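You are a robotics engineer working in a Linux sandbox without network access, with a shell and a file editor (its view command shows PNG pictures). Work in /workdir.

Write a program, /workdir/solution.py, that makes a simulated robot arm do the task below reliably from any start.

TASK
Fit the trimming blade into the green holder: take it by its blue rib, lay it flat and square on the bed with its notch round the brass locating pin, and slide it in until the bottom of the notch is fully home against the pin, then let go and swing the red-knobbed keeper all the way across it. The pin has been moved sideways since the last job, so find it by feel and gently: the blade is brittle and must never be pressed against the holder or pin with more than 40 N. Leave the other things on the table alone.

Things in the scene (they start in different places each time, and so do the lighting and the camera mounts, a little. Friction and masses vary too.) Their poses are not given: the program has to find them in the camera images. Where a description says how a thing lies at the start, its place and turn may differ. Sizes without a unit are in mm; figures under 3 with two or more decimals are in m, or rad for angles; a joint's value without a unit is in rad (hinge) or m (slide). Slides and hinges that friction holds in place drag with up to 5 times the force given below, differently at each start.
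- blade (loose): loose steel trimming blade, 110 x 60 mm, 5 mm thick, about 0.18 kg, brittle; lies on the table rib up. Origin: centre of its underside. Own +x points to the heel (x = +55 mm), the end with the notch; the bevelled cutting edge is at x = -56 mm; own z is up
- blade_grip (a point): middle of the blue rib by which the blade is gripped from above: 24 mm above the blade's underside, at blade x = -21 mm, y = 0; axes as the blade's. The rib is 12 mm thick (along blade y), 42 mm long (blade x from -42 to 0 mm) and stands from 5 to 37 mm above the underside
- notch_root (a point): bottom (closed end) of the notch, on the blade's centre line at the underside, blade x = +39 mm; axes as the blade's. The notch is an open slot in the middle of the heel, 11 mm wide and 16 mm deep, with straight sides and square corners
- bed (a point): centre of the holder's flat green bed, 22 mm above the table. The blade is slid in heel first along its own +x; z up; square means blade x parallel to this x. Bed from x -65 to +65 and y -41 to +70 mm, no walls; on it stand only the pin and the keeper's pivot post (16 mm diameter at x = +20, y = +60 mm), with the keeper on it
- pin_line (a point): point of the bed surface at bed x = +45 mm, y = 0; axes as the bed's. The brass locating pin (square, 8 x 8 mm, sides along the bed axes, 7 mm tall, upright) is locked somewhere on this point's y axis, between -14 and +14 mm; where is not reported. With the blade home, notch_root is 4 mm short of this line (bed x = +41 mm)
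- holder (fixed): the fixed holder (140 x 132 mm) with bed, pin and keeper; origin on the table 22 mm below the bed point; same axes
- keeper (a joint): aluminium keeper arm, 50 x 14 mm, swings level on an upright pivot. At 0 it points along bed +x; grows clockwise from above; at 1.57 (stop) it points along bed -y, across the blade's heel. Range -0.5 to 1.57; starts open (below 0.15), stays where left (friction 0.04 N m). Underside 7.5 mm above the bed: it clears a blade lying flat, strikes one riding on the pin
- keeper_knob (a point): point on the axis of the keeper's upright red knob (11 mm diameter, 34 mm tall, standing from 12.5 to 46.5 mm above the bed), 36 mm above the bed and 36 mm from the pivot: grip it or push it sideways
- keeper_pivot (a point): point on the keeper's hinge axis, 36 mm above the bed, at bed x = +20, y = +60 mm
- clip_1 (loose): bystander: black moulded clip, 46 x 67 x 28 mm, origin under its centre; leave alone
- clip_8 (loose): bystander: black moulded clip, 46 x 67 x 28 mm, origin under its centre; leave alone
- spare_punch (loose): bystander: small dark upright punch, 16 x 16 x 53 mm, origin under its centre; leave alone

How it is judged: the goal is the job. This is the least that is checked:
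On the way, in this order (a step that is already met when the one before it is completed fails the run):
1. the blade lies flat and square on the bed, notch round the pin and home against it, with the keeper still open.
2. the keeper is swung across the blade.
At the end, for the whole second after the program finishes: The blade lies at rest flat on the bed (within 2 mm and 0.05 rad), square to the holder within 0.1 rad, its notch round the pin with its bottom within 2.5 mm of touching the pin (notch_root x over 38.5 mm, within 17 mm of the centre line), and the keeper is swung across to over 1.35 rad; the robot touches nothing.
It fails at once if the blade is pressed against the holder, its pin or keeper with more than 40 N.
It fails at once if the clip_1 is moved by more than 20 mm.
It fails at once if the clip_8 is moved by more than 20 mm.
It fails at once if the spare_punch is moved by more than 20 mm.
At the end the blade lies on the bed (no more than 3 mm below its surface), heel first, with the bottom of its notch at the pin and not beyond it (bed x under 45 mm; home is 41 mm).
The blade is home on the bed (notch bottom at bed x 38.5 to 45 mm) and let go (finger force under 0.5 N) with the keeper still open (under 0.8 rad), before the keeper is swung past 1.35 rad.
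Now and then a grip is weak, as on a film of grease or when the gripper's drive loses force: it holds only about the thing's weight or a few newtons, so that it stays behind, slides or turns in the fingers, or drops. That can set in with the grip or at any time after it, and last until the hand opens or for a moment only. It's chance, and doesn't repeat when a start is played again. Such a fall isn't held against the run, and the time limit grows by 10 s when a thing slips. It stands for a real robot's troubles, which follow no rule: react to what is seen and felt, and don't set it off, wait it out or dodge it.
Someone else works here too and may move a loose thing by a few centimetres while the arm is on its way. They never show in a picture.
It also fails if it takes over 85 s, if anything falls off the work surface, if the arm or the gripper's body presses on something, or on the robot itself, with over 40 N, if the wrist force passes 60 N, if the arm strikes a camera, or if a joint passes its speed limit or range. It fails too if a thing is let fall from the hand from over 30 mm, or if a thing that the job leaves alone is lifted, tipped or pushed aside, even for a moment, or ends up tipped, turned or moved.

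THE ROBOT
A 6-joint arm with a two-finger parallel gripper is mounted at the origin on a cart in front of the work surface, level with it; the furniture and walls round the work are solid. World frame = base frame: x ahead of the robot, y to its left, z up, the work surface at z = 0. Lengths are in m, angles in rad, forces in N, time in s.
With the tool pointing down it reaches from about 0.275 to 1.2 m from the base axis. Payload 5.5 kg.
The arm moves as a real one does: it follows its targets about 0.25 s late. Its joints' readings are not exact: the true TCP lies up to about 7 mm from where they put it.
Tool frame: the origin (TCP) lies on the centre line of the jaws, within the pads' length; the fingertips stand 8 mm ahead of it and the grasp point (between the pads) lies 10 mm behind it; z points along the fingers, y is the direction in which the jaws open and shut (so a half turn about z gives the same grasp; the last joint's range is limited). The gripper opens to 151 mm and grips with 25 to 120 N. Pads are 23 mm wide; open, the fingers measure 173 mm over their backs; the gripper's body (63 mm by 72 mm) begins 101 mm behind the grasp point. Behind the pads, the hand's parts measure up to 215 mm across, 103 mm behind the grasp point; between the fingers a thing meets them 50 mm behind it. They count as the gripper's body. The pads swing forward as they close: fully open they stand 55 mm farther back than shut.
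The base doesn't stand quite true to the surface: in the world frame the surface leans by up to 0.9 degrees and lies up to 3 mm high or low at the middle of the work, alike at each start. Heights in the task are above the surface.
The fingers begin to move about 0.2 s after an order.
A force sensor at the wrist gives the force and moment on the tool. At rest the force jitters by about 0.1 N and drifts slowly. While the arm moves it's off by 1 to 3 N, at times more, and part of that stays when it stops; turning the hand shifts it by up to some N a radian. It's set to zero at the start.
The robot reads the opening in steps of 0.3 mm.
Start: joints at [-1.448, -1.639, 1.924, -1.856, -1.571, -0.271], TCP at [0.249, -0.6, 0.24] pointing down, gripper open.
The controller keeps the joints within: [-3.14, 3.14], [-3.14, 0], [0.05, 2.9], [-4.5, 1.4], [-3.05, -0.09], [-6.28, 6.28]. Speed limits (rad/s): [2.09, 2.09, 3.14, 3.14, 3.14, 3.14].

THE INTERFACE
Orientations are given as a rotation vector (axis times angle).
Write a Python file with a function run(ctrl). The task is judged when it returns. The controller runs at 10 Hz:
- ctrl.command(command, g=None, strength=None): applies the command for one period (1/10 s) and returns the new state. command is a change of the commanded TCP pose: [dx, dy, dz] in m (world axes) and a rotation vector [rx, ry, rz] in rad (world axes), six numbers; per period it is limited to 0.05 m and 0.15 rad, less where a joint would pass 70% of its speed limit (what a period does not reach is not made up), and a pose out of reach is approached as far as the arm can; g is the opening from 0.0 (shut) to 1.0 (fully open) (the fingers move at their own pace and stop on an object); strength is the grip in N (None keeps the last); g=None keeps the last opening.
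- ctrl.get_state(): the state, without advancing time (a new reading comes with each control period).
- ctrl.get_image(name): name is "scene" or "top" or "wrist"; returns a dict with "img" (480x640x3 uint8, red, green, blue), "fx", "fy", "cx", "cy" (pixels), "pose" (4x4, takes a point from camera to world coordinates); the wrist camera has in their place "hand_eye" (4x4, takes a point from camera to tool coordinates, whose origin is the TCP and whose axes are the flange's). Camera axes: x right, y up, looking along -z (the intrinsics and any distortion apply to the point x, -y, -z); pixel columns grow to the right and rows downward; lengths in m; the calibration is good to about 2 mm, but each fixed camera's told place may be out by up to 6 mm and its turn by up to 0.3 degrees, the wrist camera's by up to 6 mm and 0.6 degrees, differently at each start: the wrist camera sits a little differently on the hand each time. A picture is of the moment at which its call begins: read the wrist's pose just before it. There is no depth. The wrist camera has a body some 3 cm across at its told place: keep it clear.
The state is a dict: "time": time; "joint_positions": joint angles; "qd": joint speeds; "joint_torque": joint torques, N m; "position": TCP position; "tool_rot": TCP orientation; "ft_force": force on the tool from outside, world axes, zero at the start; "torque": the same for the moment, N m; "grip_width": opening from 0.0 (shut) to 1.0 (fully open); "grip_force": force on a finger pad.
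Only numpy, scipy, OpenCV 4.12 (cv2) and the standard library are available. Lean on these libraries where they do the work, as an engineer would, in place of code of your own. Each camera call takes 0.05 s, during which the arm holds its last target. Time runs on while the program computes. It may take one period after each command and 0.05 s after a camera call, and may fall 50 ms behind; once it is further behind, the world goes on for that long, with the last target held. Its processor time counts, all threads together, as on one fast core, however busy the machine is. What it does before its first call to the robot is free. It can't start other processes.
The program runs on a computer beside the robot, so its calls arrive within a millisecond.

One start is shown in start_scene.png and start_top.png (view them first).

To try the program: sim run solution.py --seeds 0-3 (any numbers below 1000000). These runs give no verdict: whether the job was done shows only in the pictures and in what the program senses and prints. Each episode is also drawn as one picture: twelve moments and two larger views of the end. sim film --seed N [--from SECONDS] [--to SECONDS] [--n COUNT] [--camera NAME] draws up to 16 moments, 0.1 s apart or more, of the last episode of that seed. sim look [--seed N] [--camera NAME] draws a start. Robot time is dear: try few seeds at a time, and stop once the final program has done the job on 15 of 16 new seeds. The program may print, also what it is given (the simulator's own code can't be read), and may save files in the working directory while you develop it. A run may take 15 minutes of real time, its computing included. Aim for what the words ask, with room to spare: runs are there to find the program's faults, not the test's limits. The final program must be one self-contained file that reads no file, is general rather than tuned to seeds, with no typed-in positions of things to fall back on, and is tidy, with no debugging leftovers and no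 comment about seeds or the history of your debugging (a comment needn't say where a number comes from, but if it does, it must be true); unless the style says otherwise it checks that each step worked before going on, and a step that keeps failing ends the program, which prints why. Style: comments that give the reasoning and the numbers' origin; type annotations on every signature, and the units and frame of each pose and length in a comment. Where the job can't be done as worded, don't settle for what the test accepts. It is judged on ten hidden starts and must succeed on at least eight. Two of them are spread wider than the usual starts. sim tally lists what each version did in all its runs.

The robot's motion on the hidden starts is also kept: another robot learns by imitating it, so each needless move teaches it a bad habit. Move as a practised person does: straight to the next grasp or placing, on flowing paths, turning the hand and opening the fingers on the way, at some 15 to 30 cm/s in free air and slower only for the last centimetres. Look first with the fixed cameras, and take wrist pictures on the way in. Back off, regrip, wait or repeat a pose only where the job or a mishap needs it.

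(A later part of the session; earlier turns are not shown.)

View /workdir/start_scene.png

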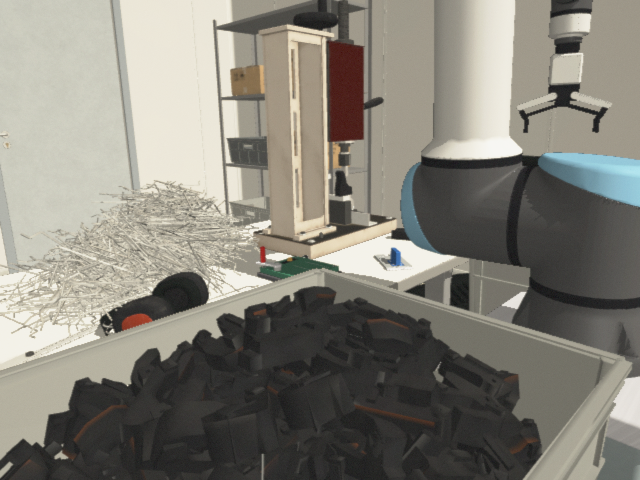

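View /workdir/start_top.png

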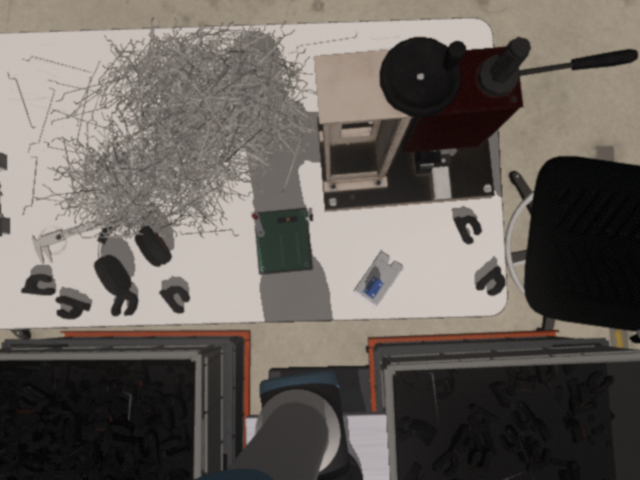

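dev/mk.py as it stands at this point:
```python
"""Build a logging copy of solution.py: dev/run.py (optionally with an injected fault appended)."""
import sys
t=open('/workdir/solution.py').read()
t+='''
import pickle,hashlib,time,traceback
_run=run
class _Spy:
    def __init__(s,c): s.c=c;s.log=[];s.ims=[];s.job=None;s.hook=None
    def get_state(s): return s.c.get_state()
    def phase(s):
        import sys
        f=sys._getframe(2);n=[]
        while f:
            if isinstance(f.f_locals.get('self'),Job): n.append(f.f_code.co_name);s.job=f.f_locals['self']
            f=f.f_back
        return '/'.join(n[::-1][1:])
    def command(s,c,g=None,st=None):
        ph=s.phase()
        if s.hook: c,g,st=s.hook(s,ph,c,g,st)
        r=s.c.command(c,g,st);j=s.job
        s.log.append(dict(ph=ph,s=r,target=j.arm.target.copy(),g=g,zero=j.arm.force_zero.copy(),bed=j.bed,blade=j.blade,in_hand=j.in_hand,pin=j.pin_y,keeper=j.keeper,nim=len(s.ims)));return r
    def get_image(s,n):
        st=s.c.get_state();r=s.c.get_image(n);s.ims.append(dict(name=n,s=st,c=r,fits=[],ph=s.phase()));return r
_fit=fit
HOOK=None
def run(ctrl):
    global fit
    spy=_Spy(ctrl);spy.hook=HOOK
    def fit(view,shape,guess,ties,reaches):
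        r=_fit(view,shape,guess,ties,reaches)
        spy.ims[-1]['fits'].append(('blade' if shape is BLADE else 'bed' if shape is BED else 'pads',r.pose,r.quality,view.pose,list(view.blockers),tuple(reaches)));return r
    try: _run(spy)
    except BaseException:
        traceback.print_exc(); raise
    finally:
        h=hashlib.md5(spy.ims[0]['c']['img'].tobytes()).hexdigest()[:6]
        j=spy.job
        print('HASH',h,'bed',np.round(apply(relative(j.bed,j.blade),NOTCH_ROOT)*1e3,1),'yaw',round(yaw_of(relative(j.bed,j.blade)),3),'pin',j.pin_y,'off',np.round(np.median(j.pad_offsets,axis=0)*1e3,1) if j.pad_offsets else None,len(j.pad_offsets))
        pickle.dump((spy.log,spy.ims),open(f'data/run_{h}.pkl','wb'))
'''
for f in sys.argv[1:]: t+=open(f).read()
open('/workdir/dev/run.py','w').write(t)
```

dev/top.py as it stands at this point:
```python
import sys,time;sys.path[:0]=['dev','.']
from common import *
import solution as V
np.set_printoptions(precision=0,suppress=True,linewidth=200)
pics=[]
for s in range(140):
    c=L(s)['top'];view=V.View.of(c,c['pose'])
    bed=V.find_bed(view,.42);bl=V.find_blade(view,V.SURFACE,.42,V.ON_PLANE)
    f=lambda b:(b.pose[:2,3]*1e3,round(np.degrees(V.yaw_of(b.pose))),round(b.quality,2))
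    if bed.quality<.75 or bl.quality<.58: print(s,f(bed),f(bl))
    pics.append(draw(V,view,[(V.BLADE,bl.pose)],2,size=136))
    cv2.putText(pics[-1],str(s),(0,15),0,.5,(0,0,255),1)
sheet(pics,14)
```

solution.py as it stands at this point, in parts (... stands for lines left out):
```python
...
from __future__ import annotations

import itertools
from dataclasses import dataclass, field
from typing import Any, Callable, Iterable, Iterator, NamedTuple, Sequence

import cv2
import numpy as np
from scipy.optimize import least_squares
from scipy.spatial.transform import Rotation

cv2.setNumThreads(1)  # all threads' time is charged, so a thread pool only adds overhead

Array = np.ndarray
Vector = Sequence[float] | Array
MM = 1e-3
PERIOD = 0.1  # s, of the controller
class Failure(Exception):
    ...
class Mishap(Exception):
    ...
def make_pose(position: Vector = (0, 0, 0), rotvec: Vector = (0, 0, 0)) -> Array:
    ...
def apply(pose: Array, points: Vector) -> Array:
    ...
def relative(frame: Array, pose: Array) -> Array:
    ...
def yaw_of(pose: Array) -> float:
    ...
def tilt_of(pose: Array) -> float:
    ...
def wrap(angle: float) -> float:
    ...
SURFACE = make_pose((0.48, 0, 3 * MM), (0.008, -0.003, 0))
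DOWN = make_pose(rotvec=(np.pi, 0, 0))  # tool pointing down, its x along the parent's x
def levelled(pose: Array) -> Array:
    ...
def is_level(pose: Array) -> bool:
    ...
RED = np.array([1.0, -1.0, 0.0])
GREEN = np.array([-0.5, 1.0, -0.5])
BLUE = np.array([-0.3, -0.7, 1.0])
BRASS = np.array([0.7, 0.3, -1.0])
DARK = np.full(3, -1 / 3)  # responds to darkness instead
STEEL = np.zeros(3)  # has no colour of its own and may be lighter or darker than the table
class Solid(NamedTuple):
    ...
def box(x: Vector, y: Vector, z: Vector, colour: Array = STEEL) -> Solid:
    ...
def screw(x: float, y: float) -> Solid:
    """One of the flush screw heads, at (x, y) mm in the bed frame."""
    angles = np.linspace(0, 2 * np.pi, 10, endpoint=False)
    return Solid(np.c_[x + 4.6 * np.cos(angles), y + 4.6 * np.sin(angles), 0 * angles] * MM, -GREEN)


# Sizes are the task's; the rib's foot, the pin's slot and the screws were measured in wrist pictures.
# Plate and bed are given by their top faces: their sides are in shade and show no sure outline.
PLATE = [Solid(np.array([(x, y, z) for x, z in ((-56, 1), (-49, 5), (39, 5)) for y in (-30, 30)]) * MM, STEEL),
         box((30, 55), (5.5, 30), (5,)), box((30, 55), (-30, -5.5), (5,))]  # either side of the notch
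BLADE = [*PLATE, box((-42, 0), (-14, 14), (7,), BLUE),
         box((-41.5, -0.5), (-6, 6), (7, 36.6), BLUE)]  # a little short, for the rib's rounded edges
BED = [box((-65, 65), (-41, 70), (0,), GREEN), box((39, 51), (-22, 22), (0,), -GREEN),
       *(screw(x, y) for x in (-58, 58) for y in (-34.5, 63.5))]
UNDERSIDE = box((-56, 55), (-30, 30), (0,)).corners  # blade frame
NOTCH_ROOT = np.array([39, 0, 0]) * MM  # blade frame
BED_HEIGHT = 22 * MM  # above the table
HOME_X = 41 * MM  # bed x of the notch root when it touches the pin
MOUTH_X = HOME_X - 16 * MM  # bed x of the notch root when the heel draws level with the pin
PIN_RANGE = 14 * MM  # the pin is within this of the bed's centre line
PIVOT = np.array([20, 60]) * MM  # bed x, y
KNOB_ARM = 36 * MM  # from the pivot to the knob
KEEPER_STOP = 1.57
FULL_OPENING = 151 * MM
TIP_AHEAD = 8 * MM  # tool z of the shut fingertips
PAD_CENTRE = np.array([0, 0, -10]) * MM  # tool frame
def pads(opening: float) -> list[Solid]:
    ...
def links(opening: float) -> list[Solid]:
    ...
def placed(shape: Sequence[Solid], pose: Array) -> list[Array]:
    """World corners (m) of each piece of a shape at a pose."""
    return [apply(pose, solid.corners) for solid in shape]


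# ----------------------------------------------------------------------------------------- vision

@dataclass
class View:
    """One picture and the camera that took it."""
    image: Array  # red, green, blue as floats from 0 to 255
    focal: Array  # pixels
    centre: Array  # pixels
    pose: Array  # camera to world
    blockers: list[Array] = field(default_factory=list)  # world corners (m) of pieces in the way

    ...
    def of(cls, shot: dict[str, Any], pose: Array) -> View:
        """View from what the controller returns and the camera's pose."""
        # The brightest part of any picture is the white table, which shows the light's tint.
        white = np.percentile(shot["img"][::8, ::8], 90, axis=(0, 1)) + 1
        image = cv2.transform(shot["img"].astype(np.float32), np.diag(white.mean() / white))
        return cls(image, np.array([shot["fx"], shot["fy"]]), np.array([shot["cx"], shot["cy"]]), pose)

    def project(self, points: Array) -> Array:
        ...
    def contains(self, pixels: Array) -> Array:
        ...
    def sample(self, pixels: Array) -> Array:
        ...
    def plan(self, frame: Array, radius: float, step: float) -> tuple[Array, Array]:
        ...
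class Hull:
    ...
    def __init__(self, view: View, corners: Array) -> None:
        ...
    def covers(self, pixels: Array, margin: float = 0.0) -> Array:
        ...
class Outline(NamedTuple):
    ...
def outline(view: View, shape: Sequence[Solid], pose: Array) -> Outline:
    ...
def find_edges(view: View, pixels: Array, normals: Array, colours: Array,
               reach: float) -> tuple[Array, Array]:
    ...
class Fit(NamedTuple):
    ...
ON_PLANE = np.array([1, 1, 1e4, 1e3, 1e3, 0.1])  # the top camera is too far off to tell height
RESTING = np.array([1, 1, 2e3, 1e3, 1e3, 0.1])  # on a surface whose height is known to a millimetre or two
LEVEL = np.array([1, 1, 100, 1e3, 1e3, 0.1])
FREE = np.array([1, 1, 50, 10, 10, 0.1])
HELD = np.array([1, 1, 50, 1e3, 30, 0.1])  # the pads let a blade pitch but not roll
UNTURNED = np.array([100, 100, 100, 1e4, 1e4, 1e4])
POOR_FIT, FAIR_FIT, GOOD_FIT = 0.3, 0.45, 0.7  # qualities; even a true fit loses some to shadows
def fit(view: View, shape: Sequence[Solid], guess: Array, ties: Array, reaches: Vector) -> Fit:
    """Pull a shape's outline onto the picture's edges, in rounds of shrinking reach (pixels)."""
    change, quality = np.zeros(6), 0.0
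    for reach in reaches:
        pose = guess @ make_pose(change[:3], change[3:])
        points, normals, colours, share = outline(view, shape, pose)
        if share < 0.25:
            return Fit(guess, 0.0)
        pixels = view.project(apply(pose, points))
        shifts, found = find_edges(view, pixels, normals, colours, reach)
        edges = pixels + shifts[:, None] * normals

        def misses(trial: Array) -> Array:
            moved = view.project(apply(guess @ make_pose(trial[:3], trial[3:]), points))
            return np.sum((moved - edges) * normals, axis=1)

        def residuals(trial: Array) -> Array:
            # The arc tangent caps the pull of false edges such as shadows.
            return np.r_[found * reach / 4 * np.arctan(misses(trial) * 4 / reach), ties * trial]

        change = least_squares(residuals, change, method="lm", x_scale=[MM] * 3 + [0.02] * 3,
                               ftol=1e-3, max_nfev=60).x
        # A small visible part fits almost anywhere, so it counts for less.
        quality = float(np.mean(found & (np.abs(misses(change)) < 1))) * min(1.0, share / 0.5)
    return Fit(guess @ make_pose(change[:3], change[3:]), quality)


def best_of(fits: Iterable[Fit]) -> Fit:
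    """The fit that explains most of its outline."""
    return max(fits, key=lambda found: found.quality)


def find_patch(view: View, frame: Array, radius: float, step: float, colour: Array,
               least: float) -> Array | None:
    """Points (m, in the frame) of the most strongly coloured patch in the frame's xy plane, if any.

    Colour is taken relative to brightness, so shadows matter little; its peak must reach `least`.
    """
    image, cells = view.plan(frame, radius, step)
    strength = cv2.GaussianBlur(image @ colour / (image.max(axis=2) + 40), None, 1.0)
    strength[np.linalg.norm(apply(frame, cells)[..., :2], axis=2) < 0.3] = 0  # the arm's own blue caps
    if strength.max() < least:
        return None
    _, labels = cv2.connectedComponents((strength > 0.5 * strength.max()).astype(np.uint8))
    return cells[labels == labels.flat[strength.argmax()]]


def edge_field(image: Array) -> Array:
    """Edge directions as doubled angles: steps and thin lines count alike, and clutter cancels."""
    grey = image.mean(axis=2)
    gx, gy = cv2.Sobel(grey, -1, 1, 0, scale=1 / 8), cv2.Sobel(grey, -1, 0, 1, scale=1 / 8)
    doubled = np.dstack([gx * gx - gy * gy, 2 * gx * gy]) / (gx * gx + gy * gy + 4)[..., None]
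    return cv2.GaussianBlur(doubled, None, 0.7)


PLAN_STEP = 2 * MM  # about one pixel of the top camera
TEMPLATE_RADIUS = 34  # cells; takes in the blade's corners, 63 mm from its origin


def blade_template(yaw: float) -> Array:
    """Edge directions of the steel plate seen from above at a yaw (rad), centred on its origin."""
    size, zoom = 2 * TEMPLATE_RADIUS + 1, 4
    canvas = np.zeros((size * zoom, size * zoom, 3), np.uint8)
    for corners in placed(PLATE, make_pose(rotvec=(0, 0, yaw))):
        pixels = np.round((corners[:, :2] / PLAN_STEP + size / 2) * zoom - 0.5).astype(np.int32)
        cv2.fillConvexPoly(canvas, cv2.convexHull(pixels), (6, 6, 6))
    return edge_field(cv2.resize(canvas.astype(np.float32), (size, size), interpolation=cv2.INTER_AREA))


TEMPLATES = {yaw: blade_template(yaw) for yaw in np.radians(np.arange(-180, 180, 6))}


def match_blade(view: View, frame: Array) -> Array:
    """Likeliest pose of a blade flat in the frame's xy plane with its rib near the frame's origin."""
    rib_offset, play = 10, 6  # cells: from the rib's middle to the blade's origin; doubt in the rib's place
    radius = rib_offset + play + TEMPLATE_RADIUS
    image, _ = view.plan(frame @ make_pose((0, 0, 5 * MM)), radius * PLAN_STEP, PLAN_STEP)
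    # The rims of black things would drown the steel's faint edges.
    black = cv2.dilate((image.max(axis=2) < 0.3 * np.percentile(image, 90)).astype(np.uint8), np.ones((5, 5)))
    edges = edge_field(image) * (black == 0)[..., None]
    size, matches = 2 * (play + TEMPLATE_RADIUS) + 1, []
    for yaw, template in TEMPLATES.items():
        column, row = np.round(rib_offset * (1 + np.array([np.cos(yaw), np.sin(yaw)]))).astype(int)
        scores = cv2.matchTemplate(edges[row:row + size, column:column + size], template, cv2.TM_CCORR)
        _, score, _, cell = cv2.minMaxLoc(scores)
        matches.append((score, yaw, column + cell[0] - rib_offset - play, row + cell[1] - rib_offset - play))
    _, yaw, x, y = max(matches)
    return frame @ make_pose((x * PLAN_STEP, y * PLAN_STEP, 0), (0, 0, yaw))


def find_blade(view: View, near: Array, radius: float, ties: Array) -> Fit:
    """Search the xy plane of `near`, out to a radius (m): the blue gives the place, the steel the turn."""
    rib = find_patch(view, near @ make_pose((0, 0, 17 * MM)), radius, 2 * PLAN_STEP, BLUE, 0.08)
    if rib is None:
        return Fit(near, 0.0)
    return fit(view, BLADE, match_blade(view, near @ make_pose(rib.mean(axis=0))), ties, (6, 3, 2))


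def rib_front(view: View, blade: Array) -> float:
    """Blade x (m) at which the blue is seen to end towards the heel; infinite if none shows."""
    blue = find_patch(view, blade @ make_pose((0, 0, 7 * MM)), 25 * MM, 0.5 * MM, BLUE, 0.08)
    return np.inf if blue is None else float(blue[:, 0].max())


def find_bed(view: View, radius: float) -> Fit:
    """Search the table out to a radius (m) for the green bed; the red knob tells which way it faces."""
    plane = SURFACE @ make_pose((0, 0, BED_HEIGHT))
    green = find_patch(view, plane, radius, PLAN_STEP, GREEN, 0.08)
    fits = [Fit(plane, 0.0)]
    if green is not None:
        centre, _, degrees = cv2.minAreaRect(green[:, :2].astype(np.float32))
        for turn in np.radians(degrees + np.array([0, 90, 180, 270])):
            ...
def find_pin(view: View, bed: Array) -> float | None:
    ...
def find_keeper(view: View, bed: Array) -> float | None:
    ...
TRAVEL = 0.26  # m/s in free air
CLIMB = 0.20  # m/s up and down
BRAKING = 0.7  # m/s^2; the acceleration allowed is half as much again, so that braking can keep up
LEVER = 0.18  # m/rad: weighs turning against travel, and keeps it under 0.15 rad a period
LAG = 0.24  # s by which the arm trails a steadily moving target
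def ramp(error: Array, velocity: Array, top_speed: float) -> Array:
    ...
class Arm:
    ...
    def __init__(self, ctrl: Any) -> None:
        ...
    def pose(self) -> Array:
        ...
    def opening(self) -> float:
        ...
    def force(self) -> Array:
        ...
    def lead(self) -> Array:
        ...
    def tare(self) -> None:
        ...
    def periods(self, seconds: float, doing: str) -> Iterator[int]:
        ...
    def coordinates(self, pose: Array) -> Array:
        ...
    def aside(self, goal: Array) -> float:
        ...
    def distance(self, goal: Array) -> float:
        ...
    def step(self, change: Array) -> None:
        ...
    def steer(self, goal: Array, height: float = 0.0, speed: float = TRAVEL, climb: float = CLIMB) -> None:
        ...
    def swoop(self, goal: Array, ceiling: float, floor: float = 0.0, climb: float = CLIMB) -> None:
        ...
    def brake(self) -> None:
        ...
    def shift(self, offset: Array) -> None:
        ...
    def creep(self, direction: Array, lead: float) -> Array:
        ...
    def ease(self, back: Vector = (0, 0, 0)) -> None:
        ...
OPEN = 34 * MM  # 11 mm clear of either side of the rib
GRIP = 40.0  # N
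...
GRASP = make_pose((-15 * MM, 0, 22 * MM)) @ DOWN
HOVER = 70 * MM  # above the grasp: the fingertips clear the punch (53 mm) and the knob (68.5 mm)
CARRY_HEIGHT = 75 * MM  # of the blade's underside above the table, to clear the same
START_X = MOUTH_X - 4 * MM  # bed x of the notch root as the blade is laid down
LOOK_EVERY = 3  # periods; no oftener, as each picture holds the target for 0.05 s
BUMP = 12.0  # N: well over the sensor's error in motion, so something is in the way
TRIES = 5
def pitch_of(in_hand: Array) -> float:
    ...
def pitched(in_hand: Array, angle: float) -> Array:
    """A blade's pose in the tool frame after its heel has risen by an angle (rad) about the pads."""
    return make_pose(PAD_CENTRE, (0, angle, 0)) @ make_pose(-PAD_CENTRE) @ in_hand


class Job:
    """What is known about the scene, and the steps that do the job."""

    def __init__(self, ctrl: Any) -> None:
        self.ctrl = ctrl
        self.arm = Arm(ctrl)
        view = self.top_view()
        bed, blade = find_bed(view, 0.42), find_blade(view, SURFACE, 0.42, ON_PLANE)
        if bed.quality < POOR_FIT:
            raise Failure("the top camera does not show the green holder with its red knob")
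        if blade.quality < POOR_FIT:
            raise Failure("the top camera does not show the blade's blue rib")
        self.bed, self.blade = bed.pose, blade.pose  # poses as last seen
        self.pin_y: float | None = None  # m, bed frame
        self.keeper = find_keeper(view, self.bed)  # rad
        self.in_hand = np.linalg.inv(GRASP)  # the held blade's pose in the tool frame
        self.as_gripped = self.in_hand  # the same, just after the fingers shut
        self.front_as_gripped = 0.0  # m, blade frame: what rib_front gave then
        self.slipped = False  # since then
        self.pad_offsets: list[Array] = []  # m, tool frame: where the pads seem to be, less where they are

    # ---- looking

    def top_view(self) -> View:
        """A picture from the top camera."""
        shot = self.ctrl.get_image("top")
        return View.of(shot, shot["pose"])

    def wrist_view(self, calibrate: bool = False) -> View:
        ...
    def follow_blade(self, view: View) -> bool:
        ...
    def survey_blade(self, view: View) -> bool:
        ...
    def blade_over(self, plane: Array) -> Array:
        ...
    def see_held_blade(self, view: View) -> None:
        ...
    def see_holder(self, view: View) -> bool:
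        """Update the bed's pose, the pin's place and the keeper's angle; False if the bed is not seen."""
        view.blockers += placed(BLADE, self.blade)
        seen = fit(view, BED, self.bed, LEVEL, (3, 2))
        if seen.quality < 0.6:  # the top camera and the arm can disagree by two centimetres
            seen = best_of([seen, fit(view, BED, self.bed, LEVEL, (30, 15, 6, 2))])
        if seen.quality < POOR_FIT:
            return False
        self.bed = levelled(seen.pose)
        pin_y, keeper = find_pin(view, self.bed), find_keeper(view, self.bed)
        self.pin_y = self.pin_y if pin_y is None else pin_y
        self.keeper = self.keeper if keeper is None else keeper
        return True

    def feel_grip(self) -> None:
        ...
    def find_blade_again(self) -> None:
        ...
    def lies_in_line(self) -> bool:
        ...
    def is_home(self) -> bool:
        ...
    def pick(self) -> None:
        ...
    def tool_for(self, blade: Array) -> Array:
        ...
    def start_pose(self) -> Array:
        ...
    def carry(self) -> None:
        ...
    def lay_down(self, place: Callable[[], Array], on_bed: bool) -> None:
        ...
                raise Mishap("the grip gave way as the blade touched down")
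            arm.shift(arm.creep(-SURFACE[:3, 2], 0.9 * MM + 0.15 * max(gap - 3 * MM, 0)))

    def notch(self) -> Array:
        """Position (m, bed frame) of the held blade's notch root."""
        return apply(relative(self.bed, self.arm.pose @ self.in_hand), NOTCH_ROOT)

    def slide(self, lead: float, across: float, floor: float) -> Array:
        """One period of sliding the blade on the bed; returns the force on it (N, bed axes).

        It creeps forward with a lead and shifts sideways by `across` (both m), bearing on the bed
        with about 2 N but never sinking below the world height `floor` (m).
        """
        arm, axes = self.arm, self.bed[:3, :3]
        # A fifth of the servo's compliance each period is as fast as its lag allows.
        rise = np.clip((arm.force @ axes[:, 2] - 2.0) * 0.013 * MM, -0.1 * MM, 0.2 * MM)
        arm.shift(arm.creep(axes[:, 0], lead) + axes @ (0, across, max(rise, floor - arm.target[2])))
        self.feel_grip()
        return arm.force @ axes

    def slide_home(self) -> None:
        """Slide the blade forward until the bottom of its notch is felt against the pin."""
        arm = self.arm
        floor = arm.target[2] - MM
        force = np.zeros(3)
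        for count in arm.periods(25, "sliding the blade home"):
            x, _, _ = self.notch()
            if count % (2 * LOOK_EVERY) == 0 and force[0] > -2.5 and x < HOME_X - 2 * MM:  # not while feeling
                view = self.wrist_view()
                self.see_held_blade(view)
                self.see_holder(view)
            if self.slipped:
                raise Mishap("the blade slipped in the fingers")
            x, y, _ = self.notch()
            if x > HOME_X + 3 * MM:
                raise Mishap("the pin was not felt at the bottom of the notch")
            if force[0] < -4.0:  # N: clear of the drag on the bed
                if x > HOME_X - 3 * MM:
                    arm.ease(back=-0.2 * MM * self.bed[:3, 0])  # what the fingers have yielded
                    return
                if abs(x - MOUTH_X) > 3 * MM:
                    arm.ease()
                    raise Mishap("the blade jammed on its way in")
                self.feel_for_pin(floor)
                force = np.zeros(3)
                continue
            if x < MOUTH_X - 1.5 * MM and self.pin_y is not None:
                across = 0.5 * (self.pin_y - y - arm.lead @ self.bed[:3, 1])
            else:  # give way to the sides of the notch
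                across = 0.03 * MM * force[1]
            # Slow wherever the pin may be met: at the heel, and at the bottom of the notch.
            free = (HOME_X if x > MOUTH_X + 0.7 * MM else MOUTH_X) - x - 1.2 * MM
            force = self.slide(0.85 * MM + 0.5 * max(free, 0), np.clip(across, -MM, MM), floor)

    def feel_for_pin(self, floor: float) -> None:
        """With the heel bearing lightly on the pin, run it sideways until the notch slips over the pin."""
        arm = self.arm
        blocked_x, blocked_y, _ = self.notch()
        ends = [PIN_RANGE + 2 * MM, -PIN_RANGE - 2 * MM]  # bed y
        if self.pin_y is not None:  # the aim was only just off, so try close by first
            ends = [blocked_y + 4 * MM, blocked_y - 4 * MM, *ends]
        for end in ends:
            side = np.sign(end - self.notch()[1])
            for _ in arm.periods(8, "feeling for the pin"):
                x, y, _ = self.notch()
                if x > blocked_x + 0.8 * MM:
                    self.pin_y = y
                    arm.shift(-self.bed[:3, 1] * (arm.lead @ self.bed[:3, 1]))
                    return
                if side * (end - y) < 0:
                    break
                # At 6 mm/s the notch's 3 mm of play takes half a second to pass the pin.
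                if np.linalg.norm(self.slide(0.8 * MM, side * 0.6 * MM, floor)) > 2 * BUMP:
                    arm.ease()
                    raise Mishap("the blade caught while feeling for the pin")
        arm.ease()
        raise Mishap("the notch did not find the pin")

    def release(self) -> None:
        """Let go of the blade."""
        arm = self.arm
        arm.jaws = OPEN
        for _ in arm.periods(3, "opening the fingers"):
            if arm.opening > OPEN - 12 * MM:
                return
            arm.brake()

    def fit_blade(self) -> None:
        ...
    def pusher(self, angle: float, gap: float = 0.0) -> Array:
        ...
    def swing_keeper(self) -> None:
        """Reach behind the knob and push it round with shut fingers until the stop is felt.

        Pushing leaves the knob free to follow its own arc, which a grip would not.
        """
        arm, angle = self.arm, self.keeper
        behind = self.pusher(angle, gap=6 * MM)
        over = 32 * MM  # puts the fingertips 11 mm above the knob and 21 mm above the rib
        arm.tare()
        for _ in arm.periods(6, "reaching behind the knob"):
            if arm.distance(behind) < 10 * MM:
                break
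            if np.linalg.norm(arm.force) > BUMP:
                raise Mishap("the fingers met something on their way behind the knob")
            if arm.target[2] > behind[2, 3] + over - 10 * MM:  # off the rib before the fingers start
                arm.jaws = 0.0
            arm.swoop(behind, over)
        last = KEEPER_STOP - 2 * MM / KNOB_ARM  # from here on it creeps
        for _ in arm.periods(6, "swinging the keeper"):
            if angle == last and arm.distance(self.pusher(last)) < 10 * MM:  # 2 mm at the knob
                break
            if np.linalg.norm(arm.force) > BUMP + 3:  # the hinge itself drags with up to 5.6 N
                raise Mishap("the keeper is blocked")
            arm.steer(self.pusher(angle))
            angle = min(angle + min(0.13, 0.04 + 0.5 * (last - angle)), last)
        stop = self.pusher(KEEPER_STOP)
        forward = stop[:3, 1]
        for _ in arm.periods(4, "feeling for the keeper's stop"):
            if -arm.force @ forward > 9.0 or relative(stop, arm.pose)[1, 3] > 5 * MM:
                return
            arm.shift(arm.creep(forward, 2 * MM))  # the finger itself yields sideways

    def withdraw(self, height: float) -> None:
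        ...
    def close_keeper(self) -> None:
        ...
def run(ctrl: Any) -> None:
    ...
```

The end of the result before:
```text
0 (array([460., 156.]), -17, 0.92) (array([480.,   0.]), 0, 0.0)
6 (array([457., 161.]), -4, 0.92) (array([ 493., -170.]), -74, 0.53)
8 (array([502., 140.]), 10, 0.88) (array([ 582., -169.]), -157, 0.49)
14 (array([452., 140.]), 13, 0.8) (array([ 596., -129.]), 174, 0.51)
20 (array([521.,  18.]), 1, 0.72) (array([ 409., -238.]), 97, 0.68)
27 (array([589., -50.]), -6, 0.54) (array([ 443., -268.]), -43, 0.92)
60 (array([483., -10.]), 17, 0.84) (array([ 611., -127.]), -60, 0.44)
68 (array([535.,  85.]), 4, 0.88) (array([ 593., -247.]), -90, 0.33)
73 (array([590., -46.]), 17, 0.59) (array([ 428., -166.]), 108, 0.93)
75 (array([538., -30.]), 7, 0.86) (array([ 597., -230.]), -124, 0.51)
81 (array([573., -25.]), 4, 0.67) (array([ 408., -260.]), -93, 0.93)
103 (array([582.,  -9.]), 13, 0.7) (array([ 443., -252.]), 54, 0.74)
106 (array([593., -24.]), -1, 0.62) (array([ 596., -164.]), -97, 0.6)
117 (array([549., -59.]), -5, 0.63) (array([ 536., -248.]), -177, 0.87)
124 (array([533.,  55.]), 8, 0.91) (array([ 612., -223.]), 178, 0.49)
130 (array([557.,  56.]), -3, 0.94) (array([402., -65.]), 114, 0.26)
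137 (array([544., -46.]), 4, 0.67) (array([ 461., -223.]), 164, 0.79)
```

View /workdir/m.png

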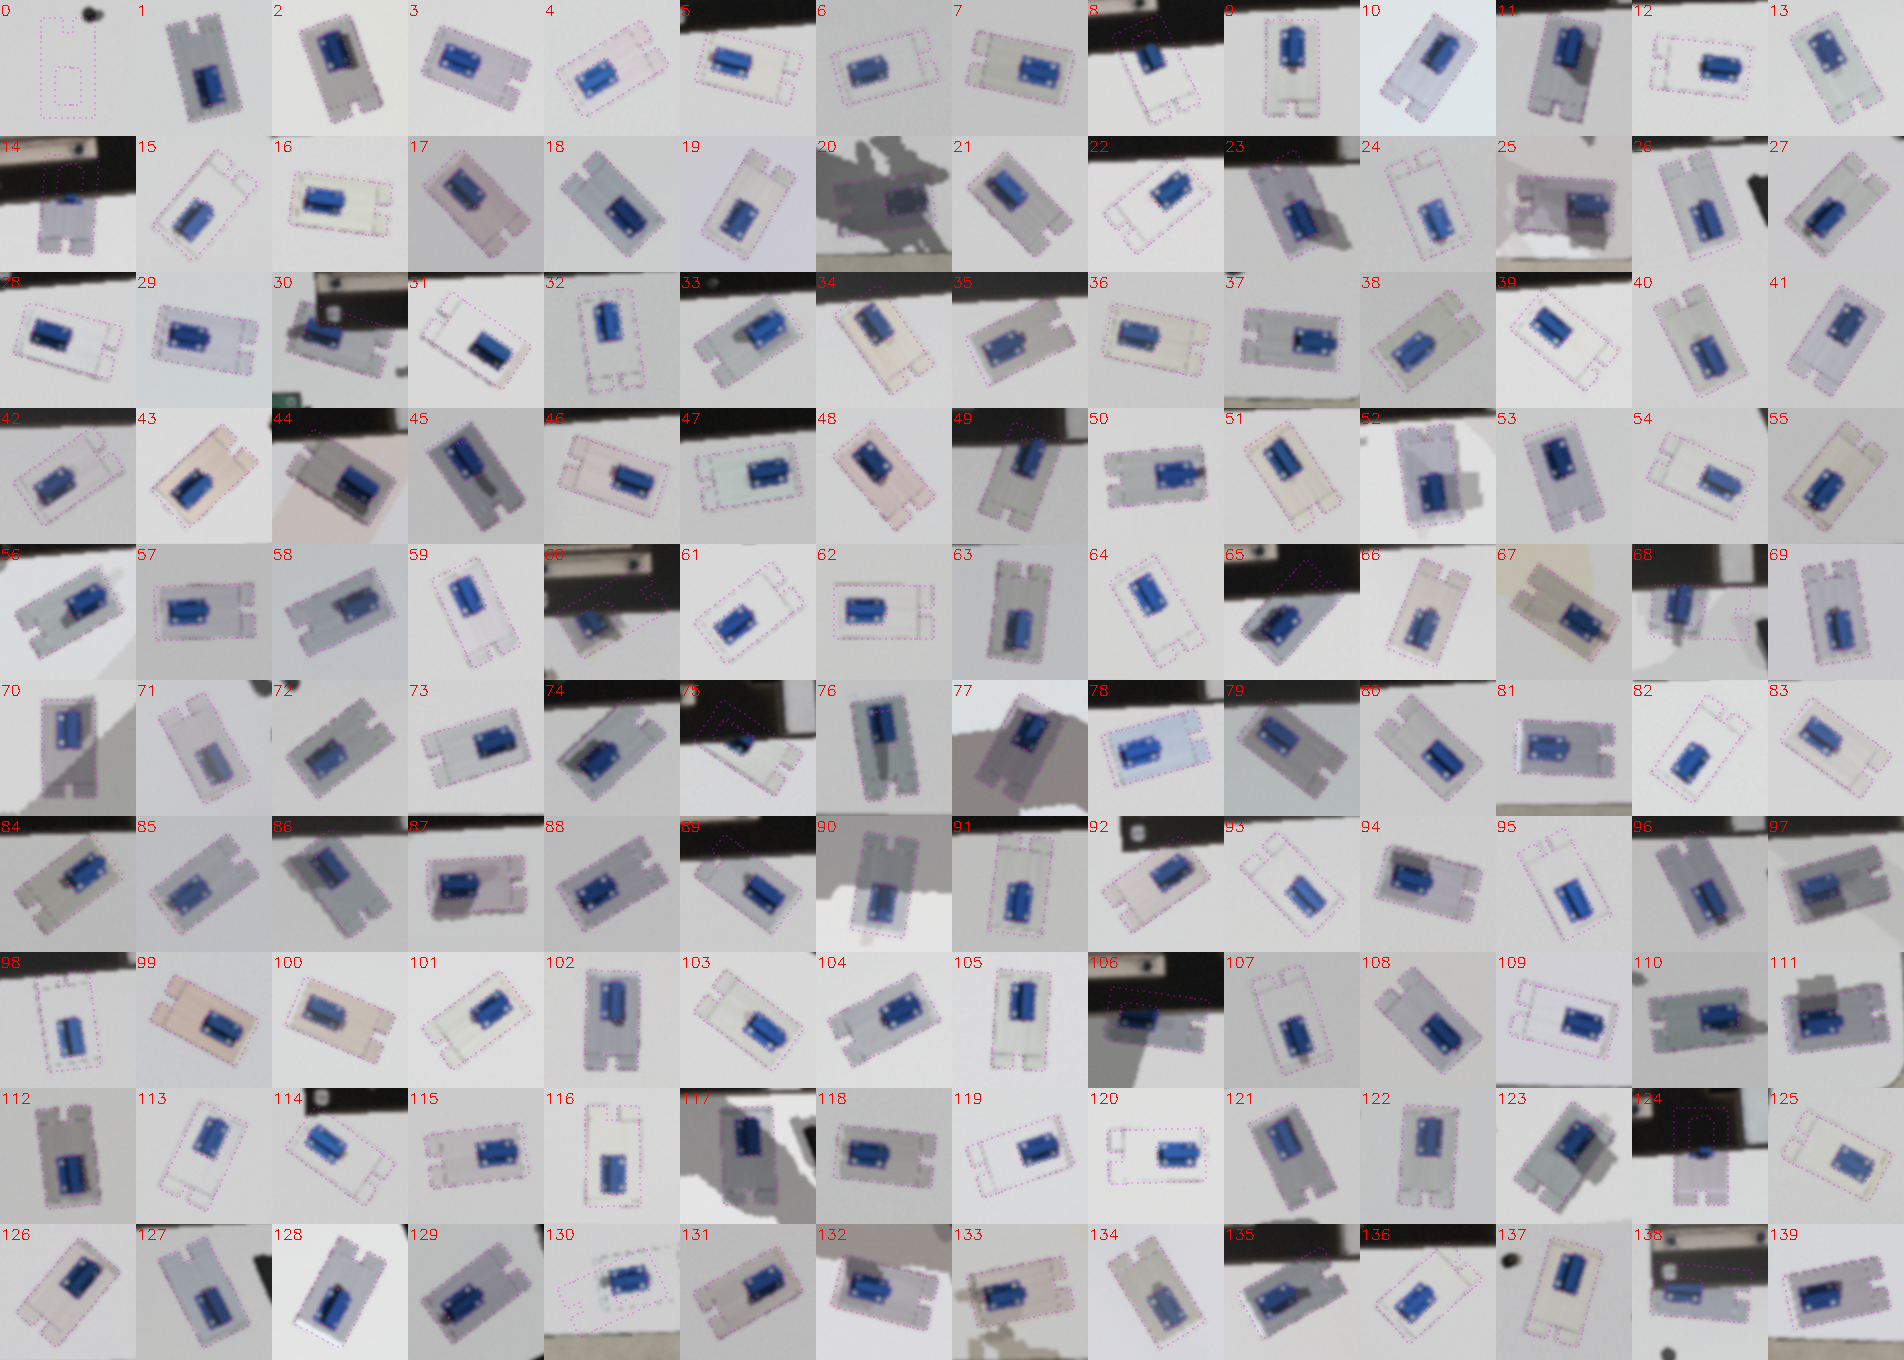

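```bash
cd /workdir; python3 - <<'E'
t=open('solution.py').read()
def rep(a,b):
    global t
    assert t.count(a)==1,a
    t=t.replace(a,b)
def between(a,b,new):
    global t
    i=t.index(a);j=t.index(b,i);t=t[:i]+new+t[j:]
rep('''    pose: Array  # camera to world
''','''    pose: Array  # camera to world
    black: float  # level below which a pixel belongs to a black thing
''')
rep('''np.array([shot["cx"], shot["cy"]]), pose)''','''np.array([shot["cx"], shot["cy"]]),
                   pose, 0.27 * white.mean())''')
rep('''        # A small visible part fits almost anywhere, so it counts for less.
        quality = float(np.mean(found & (np.abs(misses(change)) < 1))) * min(1.0, share / 0.5)
''','''        # What runs under a black thing is no miss; but a small part fits anywhere, so it counts for less.
        covered = ~found & (view.sample(pixels[None])[0].max(axis=1) < view.black)
        matched = found & (np.abs(misses(change)) < 1)
        quality = float(matched.mean() / max(1 - covered.mean(), 0.5 / share))
''')
rep('''def find_patch(view''','''def colourfulness(image: Array, colour: Array) -> Array:
    """Response to a colour relative to brightness, so that shadows matter little."""
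    return (image @ colour / (image.max(axis=2) + 40)).astype(np.float32)  # 40 damps noise in the dark


def find_patch(view''')
rep('''if any.

    Colour is taken relative to brightness, so shadows matter little; its peak must reach `least`.
''','''if any.

    It is sought out to a radius at a step (m), and its colourfulness must reach `least`.
''')
rep("cv2.GaussianBlur(image @ colour / (image.max(axis=2) + 40), None, 1.0)","cv2.GaussianBlur(colourfulness(image, colour), None, 1.0)")
between("def blade_template","def rib_front",'''def blade_template(yaw: float) -> Array:
    """The plate's edge directions and the rib's foot, seen from above at a yaw (rad) about its origin."""
    size, zoom = 2 * TEMPLATE_RADIUS + 1, 4
    masks = []
    for shape in (PLATE, RIB):
        canvas = np.zeros((size * zoom, size * zoom), np.float32)
        for corners in placed(shape, make_pose(rotvec=(0, 0, yaw))):
            pixels = np.round((corners[:, :2] / PLAN_STEP + size / 2) * zoom - 0.5).astype(np.int32)
            cv2.fillConvexPoly(canvas, cv2.convexHull(pixels), 1.0)
        masks.append(cv2.resize(canvas, (size, size), interpolation=cv2.INTER_AREA))
    return np.dstack([edge_field(6 * masks[0]), 0.4 * masks[1]])  # weighed so that neither swamps the other


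TEMPLATES = {yaw: blade_template(yaw) for yaw in np.radians(np.arange(-180, 180, 6))}


def match_blade(view: View, frame: Array) -> list[Array]:
    """The likeliest poses, best first, of a blade flat in the frame's xy plane with its rib near the origin."""
    rib_offset, play = 10, 7  # cells: from the rib's middle to the blade's origin; doubt in the rib's place
    radius = rib_offset + play + TEMPLATE_RADIUS
    image, _ = view.plan(frame @ make_pose((0, 0, 5 * MM)), radius * PLAN_STEP, PLAN_STEP)
    # The rims of black things would drown the steel's faint edges.
    clear = cv2.erode((image.max(axis=2) > view.black).astype(np.float32), np.ones((5, 5)))
    features = np.dstack([edge_field(image.mean(axis=2)) * clear[..., None], colourfulness(image, BLUE)])
    size, scores, poses = 2 * (play + TEMPLATE_RADIUS) + 1, [], []
    for yaw, template in TEMPLATES.items():
        column, row = np.round(rib_offset * (1 + np.array([np.cos(yaw), np.sin(yaw)]))).astype(int)
        window = features[row:row + size, column:column + size]
        _, score, _, cell = cv2.minMaxLoc(cv2.matchTemplate(window, template, cv2.TM_CCORR))
        origin = (np.add(cell, (column, row)) - rib_offset - play) * PLAN_STEP
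        scores.append(score)
        poses.append(frame @ make_pose((*origin, 0), (0, 0, yaw)))
    peaks = np.flatnonzero(scores == maximum_filter1d(scores, 9, mode="wrap"))
    return [poses[index] for index in sorted(peaks, key=lambda index: -scores[index])[:4]]


def find_blade(view: View, near: Array, radius: float, ties: Array) -> Fit:
    """Search the xy plane of `near`, out to a radius (m): the blue gives the place, the steel the turn."""
    best = Fit(near, 0.0)
    rib = find_patch(view, near @ make_pose((0, 0, 17 * MM)), radius, 2 * PLAN_STEP, BLUE, 0.08)
    if rib is not None:
        for guess in match_blade(view, near @ make_pose(rib.mean(axis=0))):
            if best.quality < GOOD_FIT:
                best = best_of([best, fit(view, BLADE, guess, ties, (6, 3, 2))])
    return best


''')
rep("def edge_field(image: Array)","def edge_field(grey: Array)")
rep("    grey = image.mean(axis=2)\n","")
rep('''BLADE = [*PLATE, box((-42, 0), (-14, 14), (7,), BLUE),
         box((-41.5, -0.5), (-6, 6), (7, 36.6), BLUE)]  # a little short, for the rib's rounded edges
''','''RIB = [box((-42, 0), (-14, 14), (7,), BLUE),
       box((-41.5, -0.5), (-6, 6), (7, 36.6), BLUE)]  # a little short, for its rounded edges
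BLADE = PLATE + RIB
''')
rep("from scipy.optimize","from scipy.ndimage import maximum_filter1d\nfrom scipy.optimize")
rep("if blade.quality < POOR_FIT:","if blade.quality == 0:  # even a poor fit is a place to take the wrist camera to")
# keeper readings
rep("        self.keeper = find_keeper(view, self.bed)  # rad\n","        self.keeper_angles = [find_keeper(view, self.bed)]  # rad, as seen since it was last pushed\n")
rep("        self.keeper = self.keeper if keeper is None else keeper\n","        self.keeper_angles += [] if keeper is None else [keeper]\n")
rep('''    # ---- looking
''','''    @property
    def keeper(self) -> float:
        """The keeper's angle (rad); the median of three outvotes a picture with the knob half hidden."""
        if not self.keeper_angles:
            raise Failure("the keeper's knob is not to be seen")
        return float(np.median(self.keeper_angles[-3:]))

    # ---- looking
''')
rep('''        arm, angle = self.arm, self.keeper
''','''        arm, angle = self.arm, self.keeper
        self.keeper_angles = []
''')
rep('''        forward = stop[:3, 1]
''','''        forward = stop[:3, 1]
        arm.tare()  # takes out the hinge's drag
''')
rep("-arm.force @ forward > 9.0","-arm.force @ forward > 4.0")
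rep("arm.creep(forward, 2 * MM)","arm.creep(forward, 1.7 * MM)")
# sliding
rep("def slide(self, lead: float, across: float, floor: float)","def slide(self, lead: float, across: float, level: float)")
rep("with about 2 N but never sinking below the world height `floor` (m).","with about 2 N while keeping within 1 mm of the world height `level` (m).")
rep('''        arm.shift(arm.creep(axes[:, 0], lead) + axes @ (0, across, max(rise, floor - arm.target[2])))''','''        rise = np.clip(arm.target[2] + rise, level - MM, level + MM) - arm.target[2]
        arm.shift(arm.creep(axes[:, 0], lead) + axes @ (0, across, rise))''')
rep("floor = arm.target[2] - MM","level = arm.pose[2, 3]")
rep("self.feel_for_pin(floor)","self.feel_for_pin(level)")
rep("np.clip(across, -MM, MM), floor)","np.clip(across, -MM, MM), level)")
between("    def feel_for_pin","    def release",'''    def feel_for_pin(self, level: float) -> None:
        """With the heel bearing lightly on the pin, run it sideways until the notch slips over the pin."""
        arm, sideways = self.arm, self.bed[:3, 1]
        blocked_x, blocked_y, _ = self.notch()
        arm.ease()
        ends = [PIN_RANGE + 2 * MM, -PIN_RANGE - 2 * MM]  # bed y
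        if self.pin_y is not None:  # the aim was only just off, so try close by first
            ends = [blocked_y + 4 * MM, blocked_y - 4 * MM, *ends]
        for end in ends:
            side = np.sign(end - self.notch()[1])
            for _ in arm.periods(9, "feeling for the pin"):
                # At 5 mm/s the notch's 3 mm of play takes 0.6 s to pass the pin: time to creep 1 mm in.
                force = self.slide(0.5 * MM, side * 0.5 * MM, level)
                x, y, _ = self.notch()
                if np.linalg.norm(force) > 2 * BUMP:
                    arm.ease()
                    raise Mishap("the blade caught while feeling for the pin")
                if force[0] < -3.0:
                    blocked_x = x
                elif x > blocked_x + 0.6 * MM:
                    self.pin_y = y
                    arm.shift(-sideways * (arm.lead @ sideways))
                    return
                if side * (end - y) < 0:
                    break
        arm.ease()
        raise Mishap("the notch did not find the pin")

''')
open('solution.py','w').write(t)
E
sed -i 's/keeper=j.keeper,/keeper=j.keeper if j.keeper_angles else None,/' dev/mk.py
sed -i 's/bl.quality<.58/bl.quality<.66 or s in (68,130)/' dev/top.py; time OMP_NUM_THREADS=1 python3 dev/top.py
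```

View /workdir/m.png

```text
0 (array([460., 156.]), -17, 0.92) (array([480.,   0.]), 0, 0.0)
6 (array([457., 161.]), -4, 0.92) (array([ 494., -172.]), -75, 0.54)
27 (array([589., -50.]), -6, 0.68) (array([ 443., -268.]), -43, 0.92)
32 (array([442.,  61.]), -6, 0.89) (array([ 528., -126.]), -173, 0.59)
54 (array([527.,  10.]), 3, 0.9) (array([ 496., -251.]), 66, 0.6)
60 (array([483., -10.]), 17, 0.84) (array([ 611., -127.]), -60, 0.65)
68 (array([535.,  85.]), 4, 0.88) (array([ 624., -227.]), -12, 0.74)
73 (array([590., -46.]), 17, 0.64) (array([ 428., -166.]), 108, 0.93)
81 (array([573., -25.]), 4, 0.72) (array([ 408., -260.]), -93, 0.93)
82 (array([521.,  48.]), 16, 0.93) (array([ 515., -105.]), -35, 0.62)
103 (array([582.,  -9.]), 13, 0.74) (array([ 443., -252.]), 54, 0.74)
106 (array([593., -24.]), -1, 0.7) (array([ 596., -164.]), -97, 0.91)
119 (array([526.,  15.]), -13, 0.94) (array([ 476., -146.]), 108, 0.59)
120 (array([461., -63.]), 5, 0.93) (array([ 510., -229.]), 88, 0.58)
130 (array([557.,  56.]), -3, 0.94) (array([ 417., -104.]), -84, 0.66)
136 (array([470.,  82.]), -4, 0.91) (array([ 560., -182.]), -47, 0.65)

real	0m23.068s
user	0m22.293s
sys	0m0.695s
```

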